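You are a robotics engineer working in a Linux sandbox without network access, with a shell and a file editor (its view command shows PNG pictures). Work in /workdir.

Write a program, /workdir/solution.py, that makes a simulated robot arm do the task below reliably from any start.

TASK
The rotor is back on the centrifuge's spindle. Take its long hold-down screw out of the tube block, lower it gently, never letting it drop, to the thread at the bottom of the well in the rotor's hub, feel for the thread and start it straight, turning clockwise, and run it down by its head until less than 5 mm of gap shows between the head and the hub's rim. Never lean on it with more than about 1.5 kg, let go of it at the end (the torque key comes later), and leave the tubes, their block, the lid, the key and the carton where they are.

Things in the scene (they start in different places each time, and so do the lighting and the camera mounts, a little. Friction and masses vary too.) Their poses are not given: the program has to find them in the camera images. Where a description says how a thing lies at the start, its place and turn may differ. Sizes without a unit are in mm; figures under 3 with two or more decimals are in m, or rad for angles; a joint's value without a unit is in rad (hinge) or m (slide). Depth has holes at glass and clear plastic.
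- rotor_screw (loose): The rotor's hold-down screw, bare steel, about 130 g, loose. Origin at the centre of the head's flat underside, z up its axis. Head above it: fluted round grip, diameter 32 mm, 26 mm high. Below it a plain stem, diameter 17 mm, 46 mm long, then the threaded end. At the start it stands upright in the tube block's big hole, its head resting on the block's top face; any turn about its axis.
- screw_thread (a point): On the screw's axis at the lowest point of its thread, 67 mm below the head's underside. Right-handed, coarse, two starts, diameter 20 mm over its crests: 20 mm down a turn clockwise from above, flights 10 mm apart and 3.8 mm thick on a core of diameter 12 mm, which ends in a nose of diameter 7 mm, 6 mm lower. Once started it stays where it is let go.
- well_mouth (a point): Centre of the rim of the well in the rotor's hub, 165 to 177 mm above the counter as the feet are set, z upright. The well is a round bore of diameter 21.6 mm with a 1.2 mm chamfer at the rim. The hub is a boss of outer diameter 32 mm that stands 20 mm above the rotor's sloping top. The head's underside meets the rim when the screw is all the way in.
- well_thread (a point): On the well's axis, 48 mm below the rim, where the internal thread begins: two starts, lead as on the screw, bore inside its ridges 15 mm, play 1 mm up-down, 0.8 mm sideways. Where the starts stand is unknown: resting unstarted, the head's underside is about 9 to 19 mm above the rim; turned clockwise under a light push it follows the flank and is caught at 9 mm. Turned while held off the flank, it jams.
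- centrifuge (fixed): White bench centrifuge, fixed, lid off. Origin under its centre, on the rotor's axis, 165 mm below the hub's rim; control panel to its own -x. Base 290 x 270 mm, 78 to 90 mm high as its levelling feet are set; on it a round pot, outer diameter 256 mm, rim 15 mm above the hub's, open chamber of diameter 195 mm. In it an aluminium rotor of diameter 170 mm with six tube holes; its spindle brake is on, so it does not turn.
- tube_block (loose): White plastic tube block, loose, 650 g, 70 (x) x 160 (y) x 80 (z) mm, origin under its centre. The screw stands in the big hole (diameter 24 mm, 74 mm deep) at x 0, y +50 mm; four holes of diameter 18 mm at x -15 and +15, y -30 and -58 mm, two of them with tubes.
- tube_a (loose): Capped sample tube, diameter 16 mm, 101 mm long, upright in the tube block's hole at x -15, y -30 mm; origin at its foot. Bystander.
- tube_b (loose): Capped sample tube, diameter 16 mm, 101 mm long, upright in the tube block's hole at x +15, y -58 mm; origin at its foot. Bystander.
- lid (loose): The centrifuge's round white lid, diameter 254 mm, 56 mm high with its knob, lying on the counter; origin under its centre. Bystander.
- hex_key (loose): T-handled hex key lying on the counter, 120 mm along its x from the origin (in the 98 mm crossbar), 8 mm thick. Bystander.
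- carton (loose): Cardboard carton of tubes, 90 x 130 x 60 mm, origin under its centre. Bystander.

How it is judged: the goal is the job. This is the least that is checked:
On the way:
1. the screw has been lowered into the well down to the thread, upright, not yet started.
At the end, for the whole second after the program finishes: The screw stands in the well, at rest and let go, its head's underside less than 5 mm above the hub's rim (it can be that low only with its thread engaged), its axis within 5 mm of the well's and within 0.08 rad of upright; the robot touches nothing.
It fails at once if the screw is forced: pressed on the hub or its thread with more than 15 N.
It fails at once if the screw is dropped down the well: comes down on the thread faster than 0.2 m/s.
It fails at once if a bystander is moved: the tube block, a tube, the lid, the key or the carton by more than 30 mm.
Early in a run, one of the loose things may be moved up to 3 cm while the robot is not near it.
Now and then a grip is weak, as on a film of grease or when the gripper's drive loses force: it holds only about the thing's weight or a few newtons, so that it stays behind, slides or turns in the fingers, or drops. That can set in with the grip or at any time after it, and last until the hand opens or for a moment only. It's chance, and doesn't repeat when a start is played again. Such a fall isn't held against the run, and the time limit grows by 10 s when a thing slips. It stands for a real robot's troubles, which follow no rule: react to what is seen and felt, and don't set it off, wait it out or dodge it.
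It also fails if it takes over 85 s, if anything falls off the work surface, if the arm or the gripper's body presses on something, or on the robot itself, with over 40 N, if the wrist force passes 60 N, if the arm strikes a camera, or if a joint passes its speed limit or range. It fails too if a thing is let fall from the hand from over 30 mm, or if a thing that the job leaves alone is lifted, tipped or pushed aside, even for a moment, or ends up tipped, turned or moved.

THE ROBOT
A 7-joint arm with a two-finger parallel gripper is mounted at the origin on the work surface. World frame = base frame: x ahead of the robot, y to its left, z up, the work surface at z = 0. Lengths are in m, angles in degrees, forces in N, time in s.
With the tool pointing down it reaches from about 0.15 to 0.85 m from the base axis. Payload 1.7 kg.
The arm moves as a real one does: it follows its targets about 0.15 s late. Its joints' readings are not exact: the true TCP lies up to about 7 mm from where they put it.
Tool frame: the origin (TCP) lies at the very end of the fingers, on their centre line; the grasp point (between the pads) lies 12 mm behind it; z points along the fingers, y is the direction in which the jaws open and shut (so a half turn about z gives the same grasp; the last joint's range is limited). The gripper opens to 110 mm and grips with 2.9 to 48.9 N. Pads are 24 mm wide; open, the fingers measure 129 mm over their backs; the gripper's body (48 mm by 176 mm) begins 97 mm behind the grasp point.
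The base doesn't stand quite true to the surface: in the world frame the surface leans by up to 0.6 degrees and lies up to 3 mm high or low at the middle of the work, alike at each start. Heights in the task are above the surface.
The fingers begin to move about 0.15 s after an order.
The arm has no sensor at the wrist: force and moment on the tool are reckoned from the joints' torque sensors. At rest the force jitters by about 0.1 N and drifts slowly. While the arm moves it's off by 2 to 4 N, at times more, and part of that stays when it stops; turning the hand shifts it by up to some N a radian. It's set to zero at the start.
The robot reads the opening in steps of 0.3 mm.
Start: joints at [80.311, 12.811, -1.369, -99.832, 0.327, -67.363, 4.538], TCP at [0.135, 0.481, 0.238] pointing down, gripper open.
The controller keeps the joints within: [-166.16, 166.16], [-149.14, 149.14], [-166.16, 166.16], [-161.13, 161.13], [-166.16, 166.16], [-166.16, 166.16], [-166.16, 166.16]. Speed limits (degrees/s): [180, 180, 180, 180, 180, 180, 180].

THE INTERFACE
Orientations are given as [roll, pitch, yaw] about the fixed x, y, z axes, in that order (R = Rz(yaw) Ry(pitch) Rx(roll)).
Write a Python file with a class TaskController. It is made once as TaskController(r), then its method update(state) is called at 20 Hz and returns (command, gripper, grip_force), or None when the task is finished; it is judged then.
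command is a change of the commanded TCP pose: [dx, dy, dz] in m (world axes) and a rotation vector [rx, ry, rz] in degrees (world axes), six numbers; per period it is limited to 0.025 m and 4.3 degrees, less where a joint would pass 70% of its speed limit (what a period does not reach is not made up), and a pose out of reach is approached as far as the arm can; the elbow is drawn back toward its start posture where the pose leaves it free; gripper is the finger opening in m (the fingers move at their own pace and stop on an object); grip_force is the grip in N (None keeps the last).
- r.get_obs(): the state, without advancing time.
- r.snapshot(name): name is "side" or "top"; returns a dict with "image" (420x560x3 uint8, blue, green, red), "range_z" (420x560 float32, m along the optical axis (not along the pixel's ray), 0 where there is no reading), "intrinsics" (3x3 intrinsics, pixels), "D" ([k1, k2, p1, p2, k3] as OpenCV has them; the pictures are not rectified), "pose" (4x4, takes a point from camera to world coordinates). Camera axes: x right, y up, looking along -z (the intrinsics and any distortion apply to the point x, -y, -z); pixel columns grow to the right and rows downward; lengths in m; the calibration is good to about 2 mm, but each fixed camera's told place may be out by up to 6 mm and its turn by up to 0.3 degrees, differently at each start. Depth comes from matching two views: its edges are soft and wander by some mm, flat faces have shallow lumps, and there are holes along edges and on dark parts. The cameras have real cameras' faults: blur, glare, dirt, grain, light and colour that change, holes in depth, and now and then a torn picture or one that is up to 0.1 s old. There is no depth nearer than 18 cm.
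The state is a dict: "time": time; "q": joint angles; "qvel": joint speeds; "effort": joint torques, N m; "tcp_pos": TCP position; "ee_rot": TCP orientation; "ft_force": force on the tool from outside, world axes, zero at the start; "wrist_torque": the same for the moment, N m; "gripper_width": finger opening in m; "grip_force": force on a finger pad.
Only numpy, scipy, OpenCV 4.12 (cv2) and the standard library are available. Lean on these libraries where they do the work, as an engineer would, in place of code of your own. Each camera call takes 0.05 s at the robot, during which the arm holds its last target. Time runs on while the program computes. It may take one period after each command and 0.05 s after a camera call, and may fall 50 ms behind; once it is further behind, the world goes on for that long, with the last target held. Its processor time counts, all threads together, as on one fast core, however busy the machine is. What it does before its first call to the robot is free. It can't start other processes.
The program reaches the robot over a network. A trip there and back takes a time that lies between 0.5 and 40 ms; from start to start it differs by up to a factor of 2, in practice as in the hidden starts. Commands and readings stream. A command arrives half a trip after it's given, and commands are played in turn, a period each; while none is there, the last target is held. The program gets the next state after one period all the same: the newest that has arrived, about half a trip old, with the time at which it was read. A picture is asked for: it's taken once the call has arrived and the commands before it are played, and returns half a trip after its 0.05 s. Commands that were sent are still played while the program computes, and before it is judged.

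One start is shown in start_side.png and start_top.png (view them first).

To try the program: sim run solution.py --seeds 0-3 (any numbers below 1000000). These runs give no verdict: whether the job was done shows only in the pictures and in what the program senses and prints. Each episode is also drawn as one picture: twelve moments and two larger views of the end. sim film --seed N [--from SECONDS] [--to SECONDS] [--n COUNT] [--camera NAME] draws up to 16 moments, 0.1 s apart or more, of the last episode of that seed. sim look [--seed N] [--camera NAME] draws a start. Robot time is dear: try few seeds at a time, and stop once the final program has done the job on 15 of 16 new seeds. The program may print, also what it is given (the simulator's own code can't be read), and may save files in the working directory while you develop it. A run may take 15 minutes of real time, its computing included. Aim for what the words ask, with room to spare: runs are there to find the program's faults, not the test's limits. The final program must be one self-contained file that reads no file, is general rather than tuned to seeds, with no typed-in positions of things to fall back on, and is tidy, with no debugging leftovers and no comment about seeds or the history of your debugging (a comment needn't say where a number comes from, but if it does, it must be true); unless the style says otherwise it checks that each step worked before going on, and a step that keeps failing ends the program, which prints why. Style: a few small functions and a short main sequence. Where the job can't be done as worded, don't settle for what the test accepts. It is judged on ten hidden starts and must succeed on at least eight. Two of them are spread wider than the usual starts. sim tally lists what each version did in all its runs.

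View /workdir/start_side.png

View /workdir/start_top.png

```bash
cd /workdir; ls -la; sim --help; sim run --help; sim film --help; sim look --help; nproc; python3 -c "import numpy, scipy, cv2; print(numpy.__version__, scipy.__version__, cv2.__version__)"; python3 -c "import matplotlib"
```

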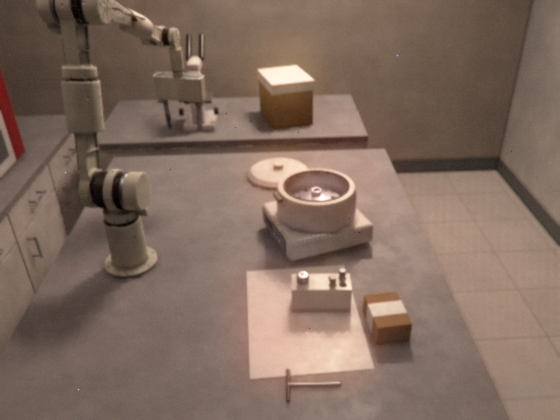

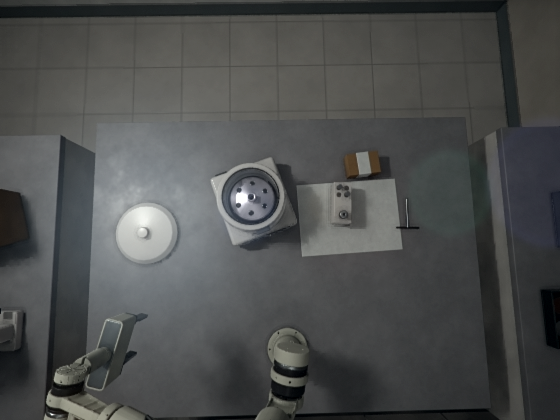

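```text
total 548
drwxr-xr-x  3 agent agent   4096 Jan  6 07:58 .
drwxr-xr-x 23 root  root    4096 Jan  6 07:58 ..
drwxr-xr-x  2 agent agent   4096 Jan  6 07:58 pics
-rw-r--r--  1 agent agent 301878 Jan  1  1970 start_side.png
-rw-r--r--  1 agent agent 244105 Jan  1  1970 start_top.png
usage: sim [-h] {run,look,film,tally} ...

positional arguments:
  {run,look,film,tally}

options:
  -h, --help            show this help message and exit
usage: sim run [-h] [--seeds SEEDS] [--film] program

positional arguments:
  program

options:
  -h, --help     show this help message and exit
  --seeds SEEDS
  --film
usage: sim film [-h] [--seed SEED] [--from START] [--to STOP] [--n N]
                [--camera CAMERA]

options:
  -h, --help       show this help message and exit
  --seed SEED
  --from START
  --to STOP
  --n N
  --camera CAMERA
usage: sim look [-h] [--seed SEED] [--camera CAMERA]

options:
  -h, --help       show this help message and exit
  --seed SEED
  --camera CAMERA
4
2.3.5 1.16.1 4.12.0
Traceback (most recent call last):
  File "<string>", line 1, in <module>
    import matplotlib
ModuleNotFoundError: No module named 'matplotlib'
```

```bash
cd /workdir; mkdir -p data; cat > probe.py <<'E'
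import numpy as np, pickle, os, time
class TaskController:
    def __init__(s, r):
        s.r=r
        d={'side':[], 'top':[]}
        print(r.get_obs())
        for i in range(6):
            for n in d: d[n].append(r.snapshot(n))
        print(r.get_obs()['time'])
        k=len([f for f in os.listdir('data') if f.startswith('snap')])
        pickle.dump(d, open('data/snap_%d_%d.pkl'%(k,os.getpid()),'wb'))
        for n in d: print(n, d[n][0]['intrinsics'], d[n][0]['D'], d[n][0]['pose'])
    def update(s, st): return None
E
sim run probe.py --seeds 0-3; ls data pics
```

```text
seed 0: ran (2.38 s)
  peaks (forces smoothed over 0.04 s; joint_speed as a share of its limit): {'wrist_N': 0.02, 'joint_speed': 0.0}
  printed:
    {'time': 0.0, 'q': array([ 80.31006394,  12.84932373,  -1.36367278, -99.83457321,
             0.33235117, -67.37010797,   4.54066997]), 'qvel': array([-0.10956982, -0.04443566, -0.06898224,  0.00614123,  0.04783337,
            0.15385387, -0.00831284]), 'effort': array([ -0.08862757, -18.65857098,  -0.77268147,  11.77099166,
            -0.47216966,   0.02430887,   0.0549157 ]), 'tcp_pos': array([0.13513531, 0.48130827, 0.23811609]), 'ee_rot': array([1.79999433e+02, 5.02640391e-02, 7.43117080e+01]), 'ft_force': array([0., 0., 0.]), 'wrist_torque': array([-0.00137506, -0.00088944, -0.0020683 ]), 'grip_force': 0.0, 'gripper_width': 0.1105}
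    1.0667
    side [[528.03333333   0.         295.25      ]
     [  0.         528.03333333 222.68333333]
     [  0.           0.           1.        ]] [-0.0103  0.      0.      0.      0.    ] [[ 0.99853877  0.0229083  -0.04894421  0.45855125]
     [-0.05375638  0.51374936 -0.85625455 -1.38166885]
     [ 0.00552972  0.85763443  0.51423012  0.95511757]
     [ 0.          0.          0.          1.        ]]
    top [[305.67833333   0.         282.895     ]
     [  0.         305.67833333 212.98833333]
     [  0.           0.           1.        ]] [0. 0. 0. 0. 0.] [[-0.00734556  0.994133   -0.1079149   0.41385306]
     [-0.99993889 -0.00819408 -0.00742156 -0.00876375]
     [-0.00826228  0.10785379  0.99413243  1.25761866]
     [ 0.          0.          0.          1.        ]]
seed 1: ran (2.38 s)
  peaks (forces smoothed over 0.04 s; joint_speed as a share of its limit): {'wrist_N': 0.02, 'joint_speed': 0.0}
  printed:
    {'time': 0.0, 'q': array([ 80.31188518,  12.85099282,  -1.36621266, -99.83638606,
             0.33286565, -67.36529069,   4.53707015]), 'qvel': array([-0.09474651, -0.00678976,  0.12441659,  0.09383518,  0.0605578 ,
            0.07690934,  0.02072872]), 'effort': array([ -0.08061665, -18.59896212,  -0.74402531,  11.84194936,
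            -0.41907083,   0.04720286,   0.05398238]), 'tcp_pos': array([0.1351401 , 0.48131531, 0.23809004]), 'ee_rot': array([1.79999407e+02, 4.89072047e-02, 7.43144445e+01]), 'ft_force': array([0., 0., 0.]), 'wrist_torque': array([ 0.00204102, -0.00466977,  0.0013816 ]), 'grip_force': 0.0, 'gripper_width': 0.1105}
    1.0667
    side [[528.03333333   0.         295.25      ]
     [  0.         528.03333333 222.68333333]
     [  0.           0.           1.        ]] [-0.0103  0.      0.      0.      0.    ] [[ 0.99697445  0.06076109 -0.04847709  0.45814614]
     [-0.07308783  0.5204917  -0.85073295 -1.36748856]
     [-0.02645953  0.85170211  0.52335783  0.96968292]
     [ 0.          0.          0.          1.        ]]
    top [[305.67833333   0.         282.895     ]
     [  0.         305.67833333 212.98833333]
     [  0.           0.           1.        ]] [0. 0. 0. 0. 0.] [[-0.02007452  0.99290259 -0.11722397  0.39638815]
     [-0.9997092  -0.02150117 -0.01091823  0.00159211]
     [-0.01336119  0.1169707   0.99304548  1.27881938]
     [ 0.          0.          0.          1.        ]]
seed 2: ran (2.38 s)
  peaks (forces smoothed over 0.04 s; joint_speed as a share of its limit): {'wrist_N': 0.02, 'joint_speed': 0.0}
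  printed:
    {'time': 0.0, 'q': array([ 80.31433657,  12.85105515,  -1.36504131, -99.83474305,
             0.33088419, -67.36382956,   4.5382839 ]), 'qvel': array([ 0.05498916,  0.0336551 ,  0.07571789, -0.0677597 ,  0.04804417,
            0.02518637, -0.01060593]), 'effort': array([-8.97029405e-02, -1.86536763e+01, -8.33115486e-01,  1.17703415e+01,
           -4.55839168e-01,  2.83544413e-02, -9.56072710e-03]), 'tcp_pos': array([0.13512468, 0.48134576, 0.23810156]), 'ee_rot': array([1.79998085e+02, 4.57576325e-02, 7.43175958e+01]), 'ft_force': array([0., 0., 0.]), 'wrist_torque': array([ 0.00051402,  0.0026817 , -0.00146055]), 'grip_force': 0.0, 'gripper_width': 0.1105}
    1.0667
    side [[528.03333333   0.         295.25      ]
     [  0.         528.03333333 222.68333333]
     [  0.           0.           1.        ]] [-0.0103  0.      0.      0.      0.    ] [[ 0.99797718  0.02549583 -0.05823661  0.45446195]
     [-0.06281274  0.53670568 -0.8414283  -1.36378067]
     [ 0.00980301  0.84338424  0.53722148  0.99148594]
     [ 0.          0.          0.          1.        ]]
    top [[305.67833333   0.         282.895     ]
     [  0.         305.67833333 212.98833333]
     [  0.           0.           1.        ]] [0. 0. 0. 0. 0.] [[ 0.01457798  0.99352084 -0.11271123  0.40782802]
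     [-0.99976339  0.01630323  0.01440021  0.01849219]
     [ 0.01614446  0.11247463  0.99352343  1.28428013]
     [ 0.          0.          0.          1.        ]]
seed 3: ran (2.38 s)
  peaks (forces smoothed over 0.04 s; joint_speed as a share of its limit): {'wrist_N': 0.02, 'joint_speed': 0.0}
  printed:
    {'time': 0.0, 'q': array([ 80.31257018,  12.85072745,  -1.36686036, -99.83495002,
             0.33531685, -67.36625032,   4.53885819]), 'qvel': array([ 0.00207613,  0.05366141, -0.00503494, -0.04415789, -0.00106694,
           -0.06171336, -0.02382518]), 'effort': array([ -0.02918439, -18.62822125,  -0.80199435,  11.7159035 ,
            -0.45738889,   0.06295293,   0.06642301]), 'tcp_pos': array([0.13512799, 0.48132325, 0.23810075]), 'ee_rot': array([-1.79998415e+02,  4.83326298e-02,  7.43117743e+01]), 'ft_force': array([0., 0., 0.]), 'wrist_torque': array([-0.00135839, -0.00188841, -0.0028877 ]), 'grip_force': 0.0, 'gripper_width': 0.1105}
    1.0667
    side [[528.03333333   0.         295.25      ]
     [  0.         528.03333333 222.68333333]
     [  0.           0.           1.        ]] [-0.0103  0.      0.      0.      0.    ] [[ 0.99811456  0.02600831 -0.05559574  0.43809931]
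     [-0.06100897  0.51963329 -0.8522084  -1.3578231 ]
     [ 0.0067249   0.85399345  0.52024029  0.9560975 ]
     [ 0.          0.          0.          1.        ]]
    top [[305.67833333   0.         282.895     ]
     [  0.         305.67833333 212.98833333]
     [  0.           0.           1.        ]] [0. 0. 0. 0. 0.] [[ 0.02332874  0.99632203 -0.08245105  0.42085932]
     [-0.99955725  0.02172173 -0.02033416  0.00168562]
     [-0.01846839  0.08288892  0.99638765  1.28499281]
     [ 0.          0.          0.          1.        ]]
4 run
data:
snap_0_875.pkl
snap_1_872.pkl
snap_2_871.pkl
snap_3_874.pkl

pics:
```

```bash
cd /workdir; cat > viz.py <<'E'
import numpy as np, cv2, pickle, glob, sys
def cloud(shots):
    s=shots[0]
    Z=np.stack([x['range_z'] for x in shots]).astype(float); Z[Z==0]=np.nan
    import warnings; warnings.simplefilter('ignore')
    z=np.nanmedian(Z,0)
    v,u=np.mgrid[:420,:560]
    n=cv2.undistortPoints(np.stack([u,v],-1).reshape(-1,1,2).astype(float),s['intrinsics'],np.array(s['D'])).reshape(420,560,2)
    P=np.stack([n[...,0]*z,-n[...,1]*z,-z],-1)
    return P@s['pose'][:3,:3].T+s['pose'][:3,3]
if __name__=='__main__':
  for k,f in enumerate(sorted(glob.glob('data/snap*'))):
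    d=pickle.load(open(f,'rb'))
    rows=[]
    for n,(x0,y0,w,h) in {'top':(180,120,240,170),'side':(210,150,240,200)}.items():
        img=np.median([x['image'] for x in d[n]],0).astype(np.uint8)
        P=cloud(d[n])
        hz=cv2.applyColorMap(np.clip(np.nan_to_num(P[...,2])/0.22*255,0,255).astype(np.uint8),cv2.COLORMAP_TURBO); hz[np.isnan(P[...,2])]=0
        rows.append(np.hstack([cv2.resize(a[y0:y0+h,x0:x0+w],None,fx=4,fy=4,interpolation=i) for a,i in ((img,cv2.INTER_CUBIC),(hz,cv2.INTER_NEAREST))]))
    cv2.imwrite('pics/v%d.png'%k,np.vstack(rows))
E
python3 viz.py
```

View /workdir/pics/v0.png

View /workdir/pics/v2.png

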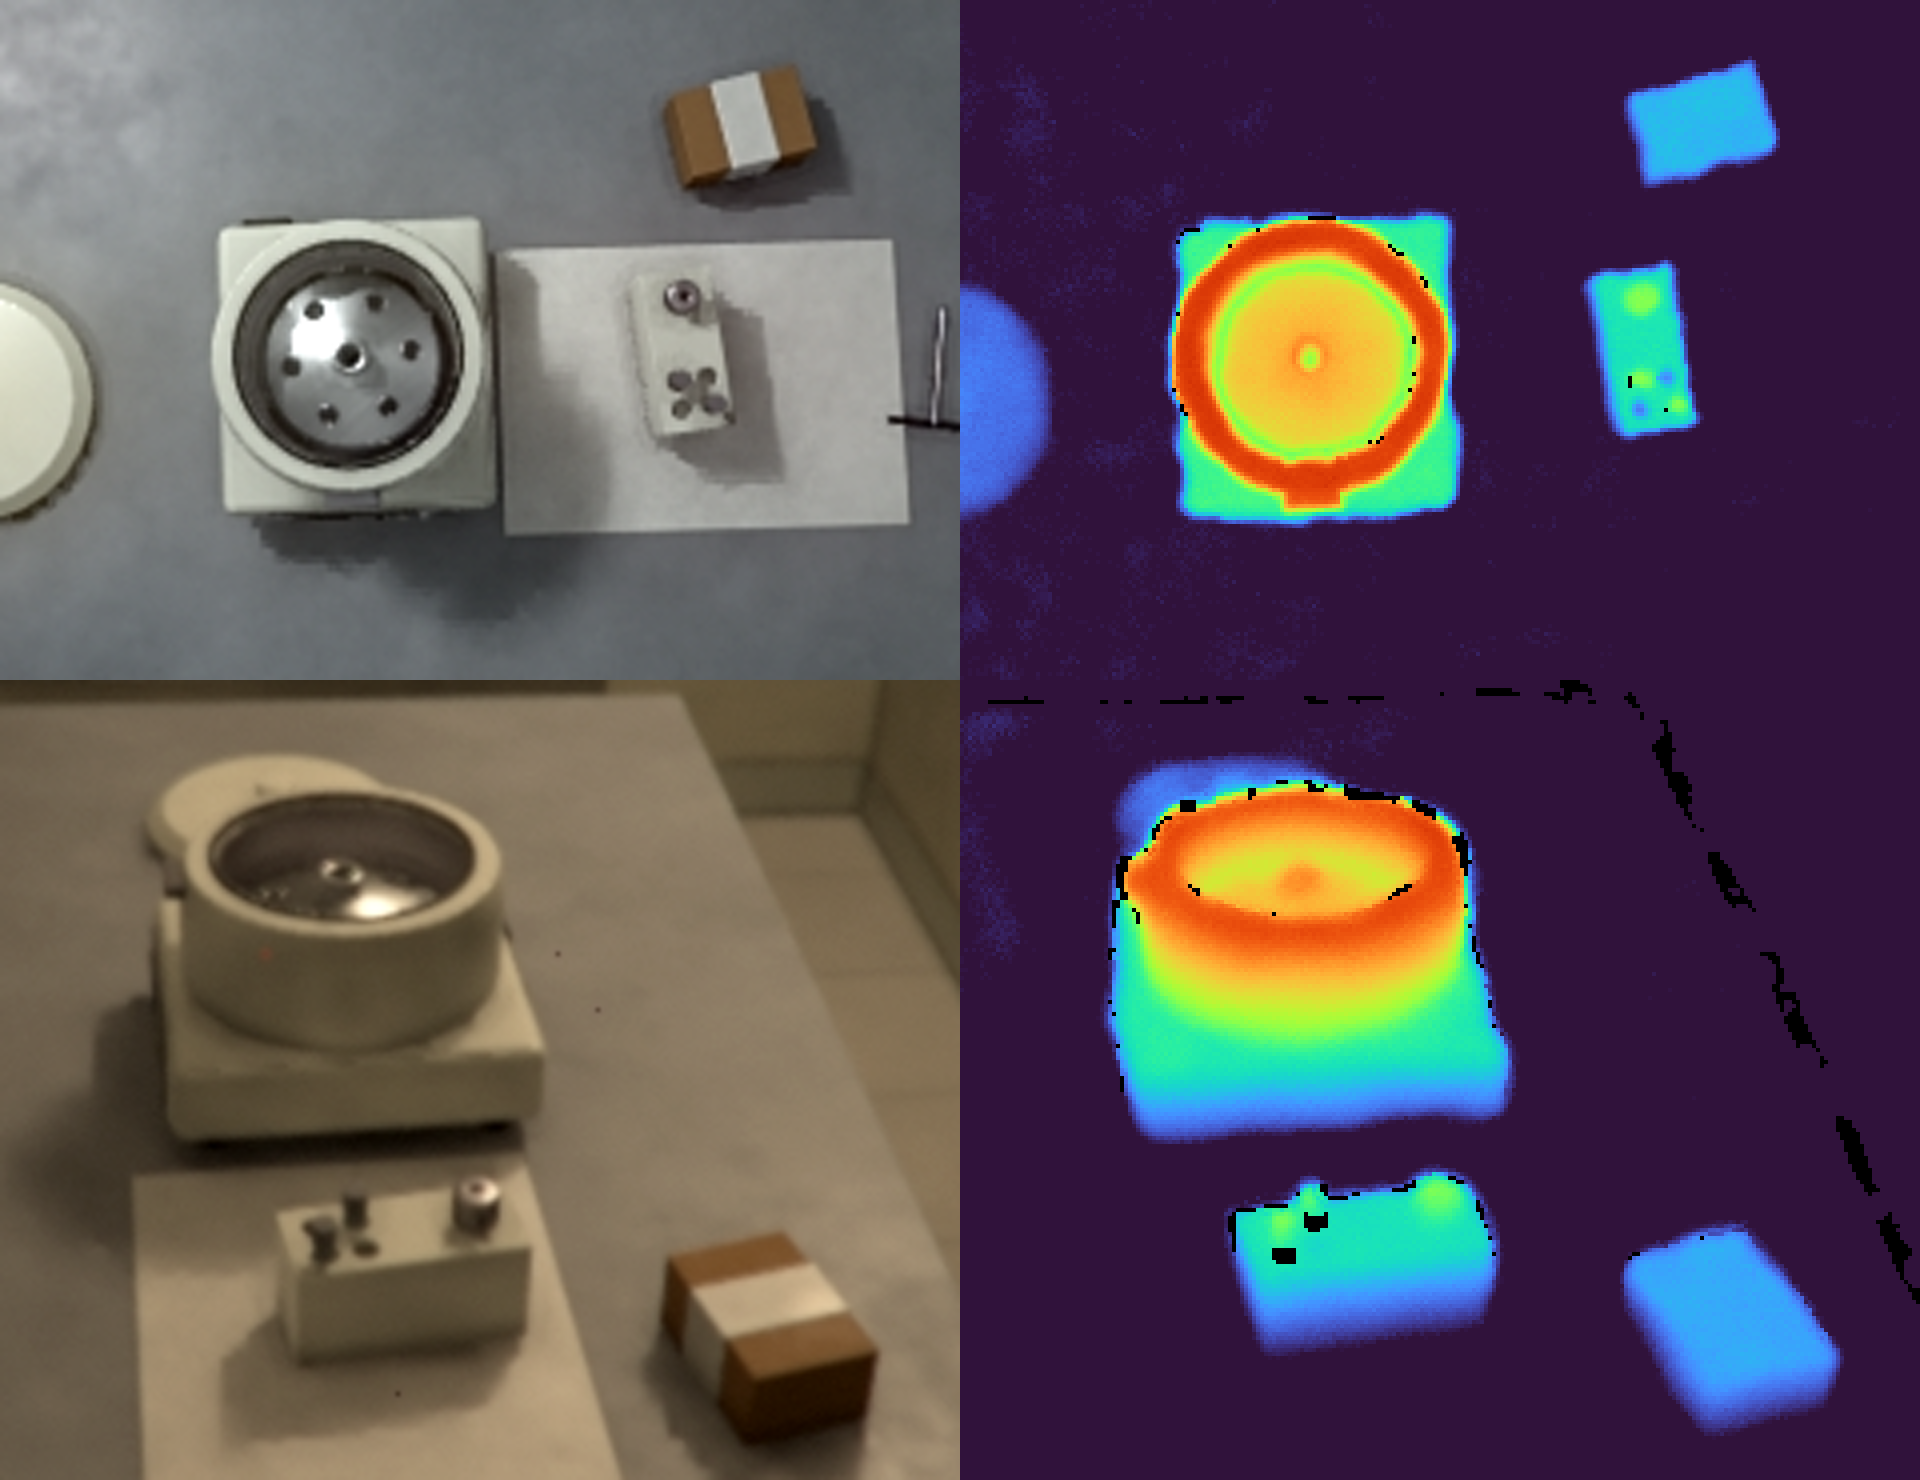

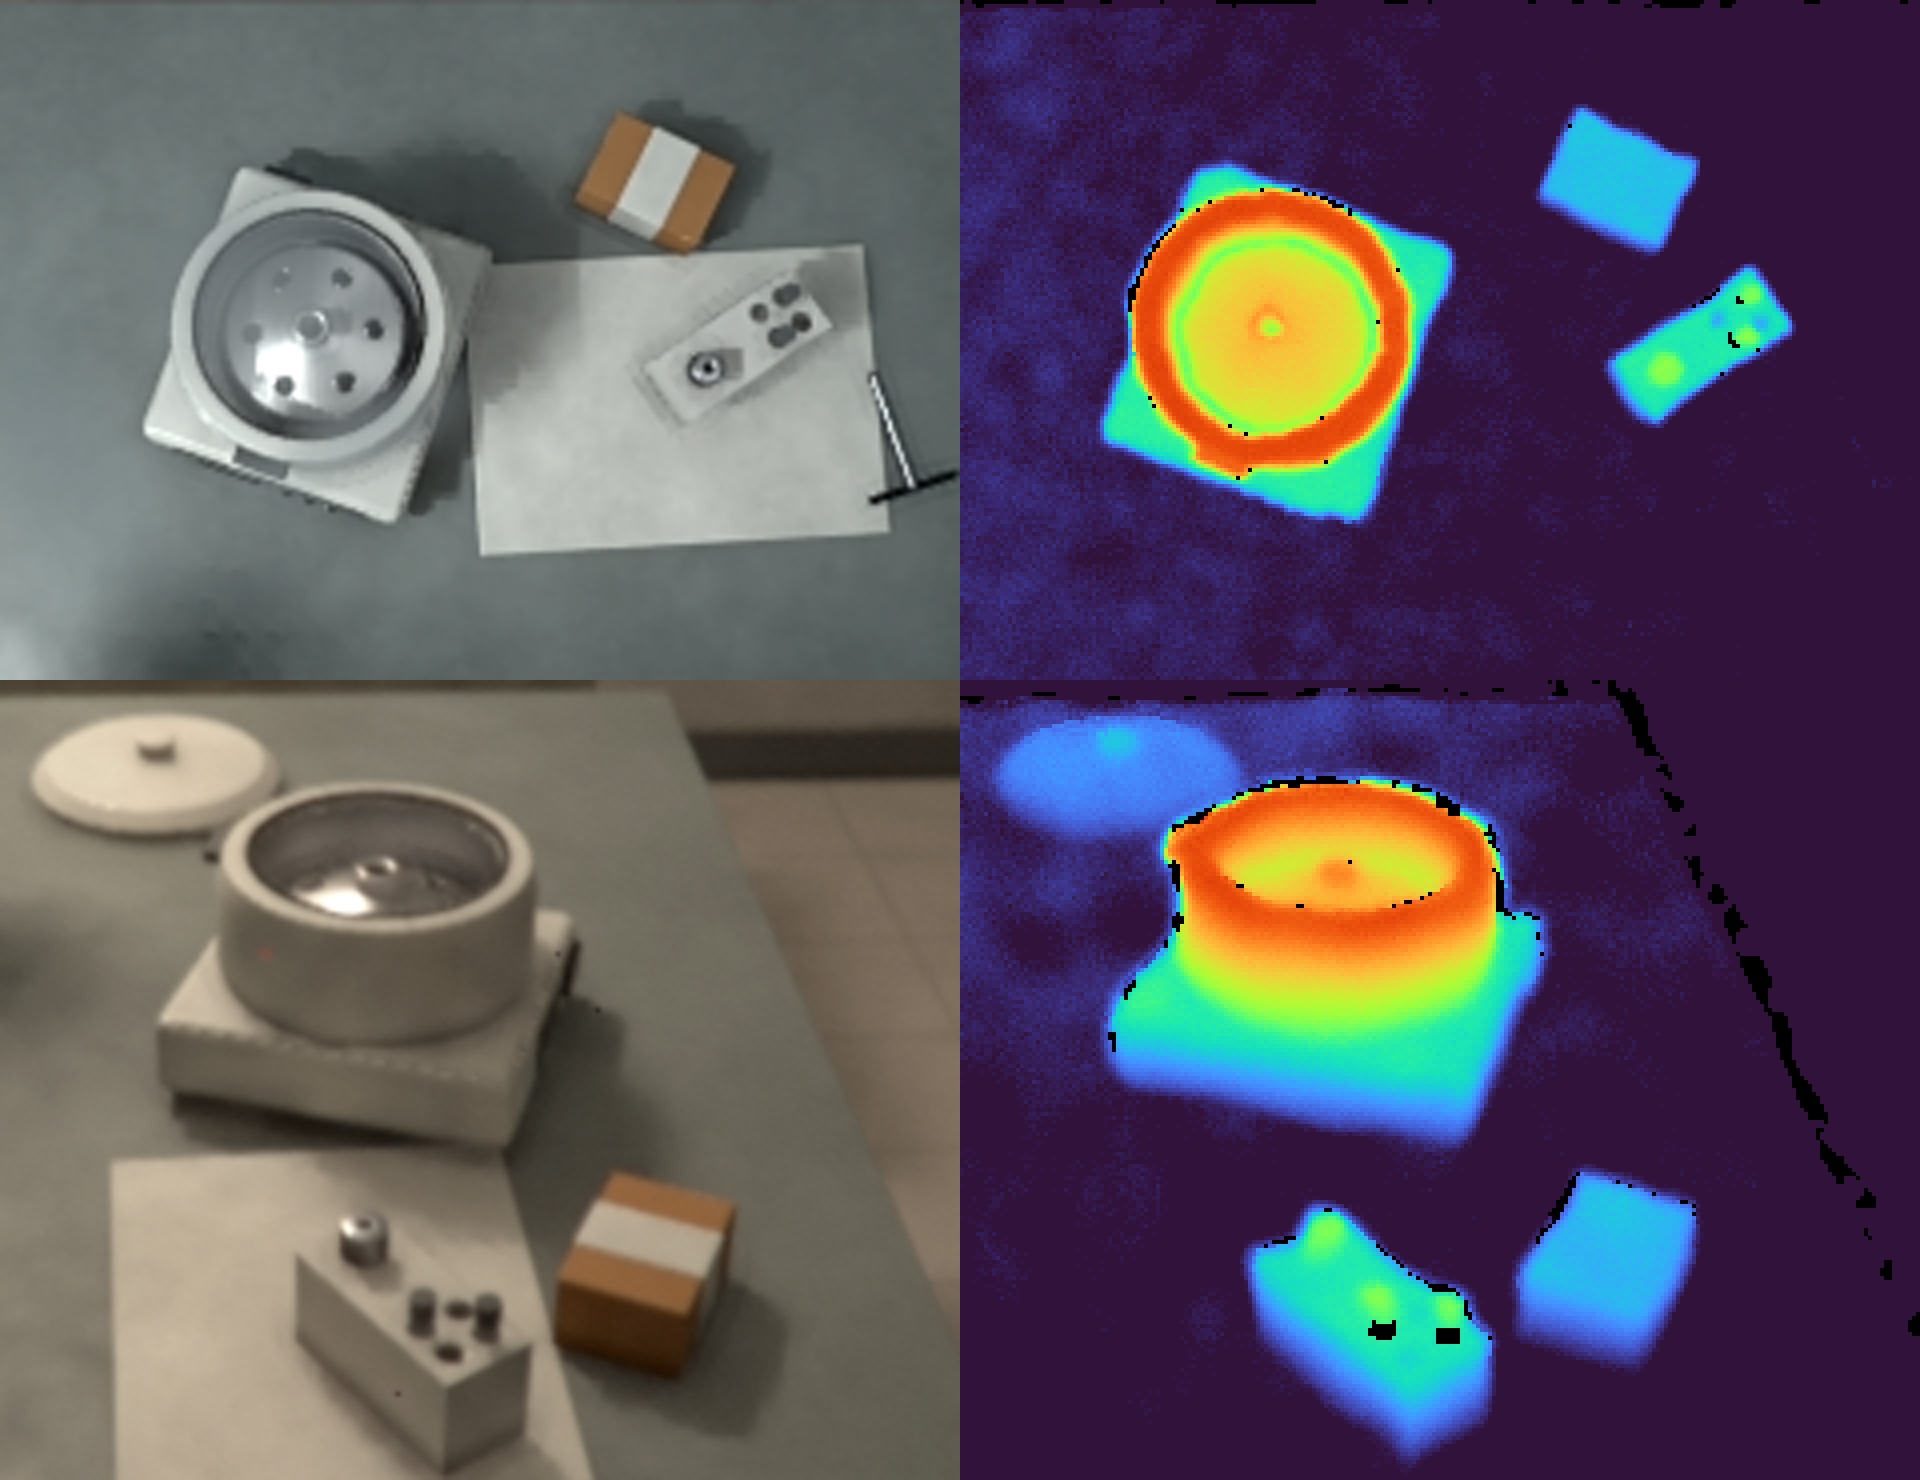

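```bash
cd /workdir; cat > per.py <<'E'
import numpy as np, cv2
from scipy import ndimage, optimize

class View:
    def __init__(self, shots):
        self.K, self.D, self.pose = (np.asarray(shots[0][k], float) for k in ("intrinsics", "D", "pose"))
        self.grey = np.median([cv2.cvtColor(s["image"], cv2.COLOR_BGR2GRAY) for s in shots], 0)
        depth = np.median([s["range_z"] for s in shots], 0)
        v, u = np.nonzero(depth)
        xy = cv2.undistortPoints(np.c_[u, v].astype(float)[:, None], self.K, self.D)[:, 0]
        local = np.c_[xy[:, 0], -xy[:, 1], -np.ones(len(u))] * depth[v, u, None]
        self.points = local @ self.pose[:3, :3].T + self.pose[:3, 3]
        p = self.points
        near = p[(abs(p[:,2])<0.025)&(p[:,0]>0.15)&(p[:,0]<0.8)&(abs(p[:,1])<0.55)][::5]
        keep = np.ones(len(near), bool)
        A = np.c_[near[:, :2], np.ones(len(near))]
        for tol in (0.008, 0.004, 0.004):
            self.plane = np.linalg.lstsq(A[keep], near[keep, 2], rcond=None)[0]
            keep = abs(A @ self.plane - near[:, 2]) < tol
        self.height = p[:,2] - self.floor(p)
    def floor(self, p): return p[..., :2] @ self.plane[:2] + self.plane[2]
    def pix(self, p):
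        local = (p.reshape(-1,3) - self.pose[:3, 3]) @ self.pose[:3, :3] * [1, -1, -1]
        return cv2.projectPoints(local, np.zeros(3), np.zeros(3), self.K, self.D)[0][:,0].reshape(p.shape[:-1]+(2,))
    def sample(self, p):
        uv=self.pix(p)
        return ndimage.map_coordinates(self.grey, [uv[...,1], uv[...,0]], order=3, mode='nearest')
E
cat > t1.py <<'E'
from per import *
import pickle, glob
rows=[]
for f in sorted(glob.glob('data/snap*')):
    d=pickle.load(open(f,'rb'))
    V=View(d['top']); S=View(d['side'])
    print('plane',V.plane.round(4),S.plane.round(4))
    p=V.points;h=V.height
    m=(h>0.172)&(h<0.2)&(p[:,0]>0.25)&(abs(p[:,1])<0.35)
    c=p[m,:2].mean(0)
    for i in range(5):
        r=np.linalg.norm(p[:,:2]-c,axis=1); mm=m&(r<0.13)&(r>0.09)
        c=optimize.least_squares(lambda c:np.linalg.norm(p[mm,:2]-c,axis=1)-0.113,c).x
    zr=np.median(p[m&(r>0.106)&(r<0.12),2])
    print('pot',c,zr,zr-V.floor(c))
    print(' profile',[round((np.median(p[(r>a)&(r<a+.004),2])-zr)*1000) for a in np.arange(0.004,0.13,.004)])
    m=(h>0.098)&(h<0.115)&(r>0.22)&(p[:,0]>0.25)&(abs(p[:,1])<0.5)
    q=p[m]; n=(np.linalg.norm(q[:,None,:2]-q[None,:,:2],axis=2)<0.016).sum(1); s=q[n.argmax()]; s=q[np.linalg.norm(q[:,:2]-s[:2],axis=1)<0.022].mean(0)
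    rs=np.linalg.norm(p[:,:2]-s[:2],axis=1)
    print('screw',s,n.max(),np.median(h[rs<0.008]),np.median(h[(rs<0.03)&(rs>0.024)]))
    s[2]=np.median(p[(rs<0.03)&(rs>0.024),2])+0.026
    g=np.mgrid[-1:1:300j,-1:1:300j].transpose(1,2,0)*-1
    row=[]
    for W in (V,S):
      for cc,R in ((np.r_[c,zr],0.14),(np.r_[c,zr-0.015],0.04),(s,0.04)):
        im=W.sample(cc+np.dstack([g*R,np.zeros((300,300))]))
        im=cv2.cvtColor(np.clip(im,0,255).astype(np.uint8),cv2.COLOR_GRAY2BGR)
        cv2.circle(im,(150,150),int((0.016 if R<0.1 else 0.0975)/R*150),(0,255,0),1); cv2.circle(im,(150,150),1,(0,0,255),-1)
        row.append(im)
    rows.append(np.hstack(row))
cv2.imwrite('pics/t1.png',np.vstack(rows))
E
python3 t1.py
```

View /workdir/pics/t1.png

```text
plane [-0.0014  0.0064 -0.0017] [-0.0005  0.0055 -0.0053]
pot [0.52587693 0.08142903] 0.18700291257842516 0.18895933626282568
 profile [-57, -40, -32, -30, -34, -35, -37, -38, -40, -41, -42, -43, -44, -46, -47, -48, -49, -51, -53, -59, -69, -76, -81, -46, -11, 0, 1, 0, -2, -9, -22, -61]
screw [ 0.59782222 -0.23444093  0.09949326] 39 0.10564438504913559 0.07864565204859167
plane [-0.0029  0.0151 -0.0021] [-0.0033  0.0083  0.0034]
pot [0.55440477 0.1788184 ] 0.1791278177536122 0.18013734992103989
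 profile [-39, -31, -33, -28, -34, -35, -37, -37, -39, -40, -41, -42, -44, -45, -47, -49, -50, -52, -57, -63, -66, -68, -68, -31, -8, 1, 1, 0, -3, -15, -43, -97]
screw [ 0.51466425 -0.30562692  0.09372221] 35 0.10352623075824165 0.0787514730650854
plane [-0.0017  0.0111  0.002 ] [-0.0056  0.0138  0.0031]
pot [0.57344014 0.09037329] 0.1818603534481692 0.17988265181794036
 profile [-34, -35, -34, -32, -35, -37, -38, -39, -40, -41, -43, -43, -45, -46, -47, -49, -50, -52, -55, -62, -72, -81, -76, -32, -6, 0, 1, 0, -3, -10, -33, -91]
screw [ 0.54102203 -0.277548    0.10074819] 41 0.10511030605135259 0.07932009246564714
plane [0.0012 0.0101 0.0047] [ 0.0045  0.0122 -0.0039]
pot [0.54428867 0.09282571] 0.19442195479515167 0.18809711733930115
 profile [-52, -32, -26, -28, -32, -34, -36, -37, -38, -40, -41, -43, -44, -46, -46, -48, -49, -51, -55, -64, -73, -75, -64, -29, -6, 0, 1, 0, -3, -13, -30, -83]
screw [ 0.57751037 -0.18847416  0.10586344] 34 0.1039730653113333 0.07980010630586545
```

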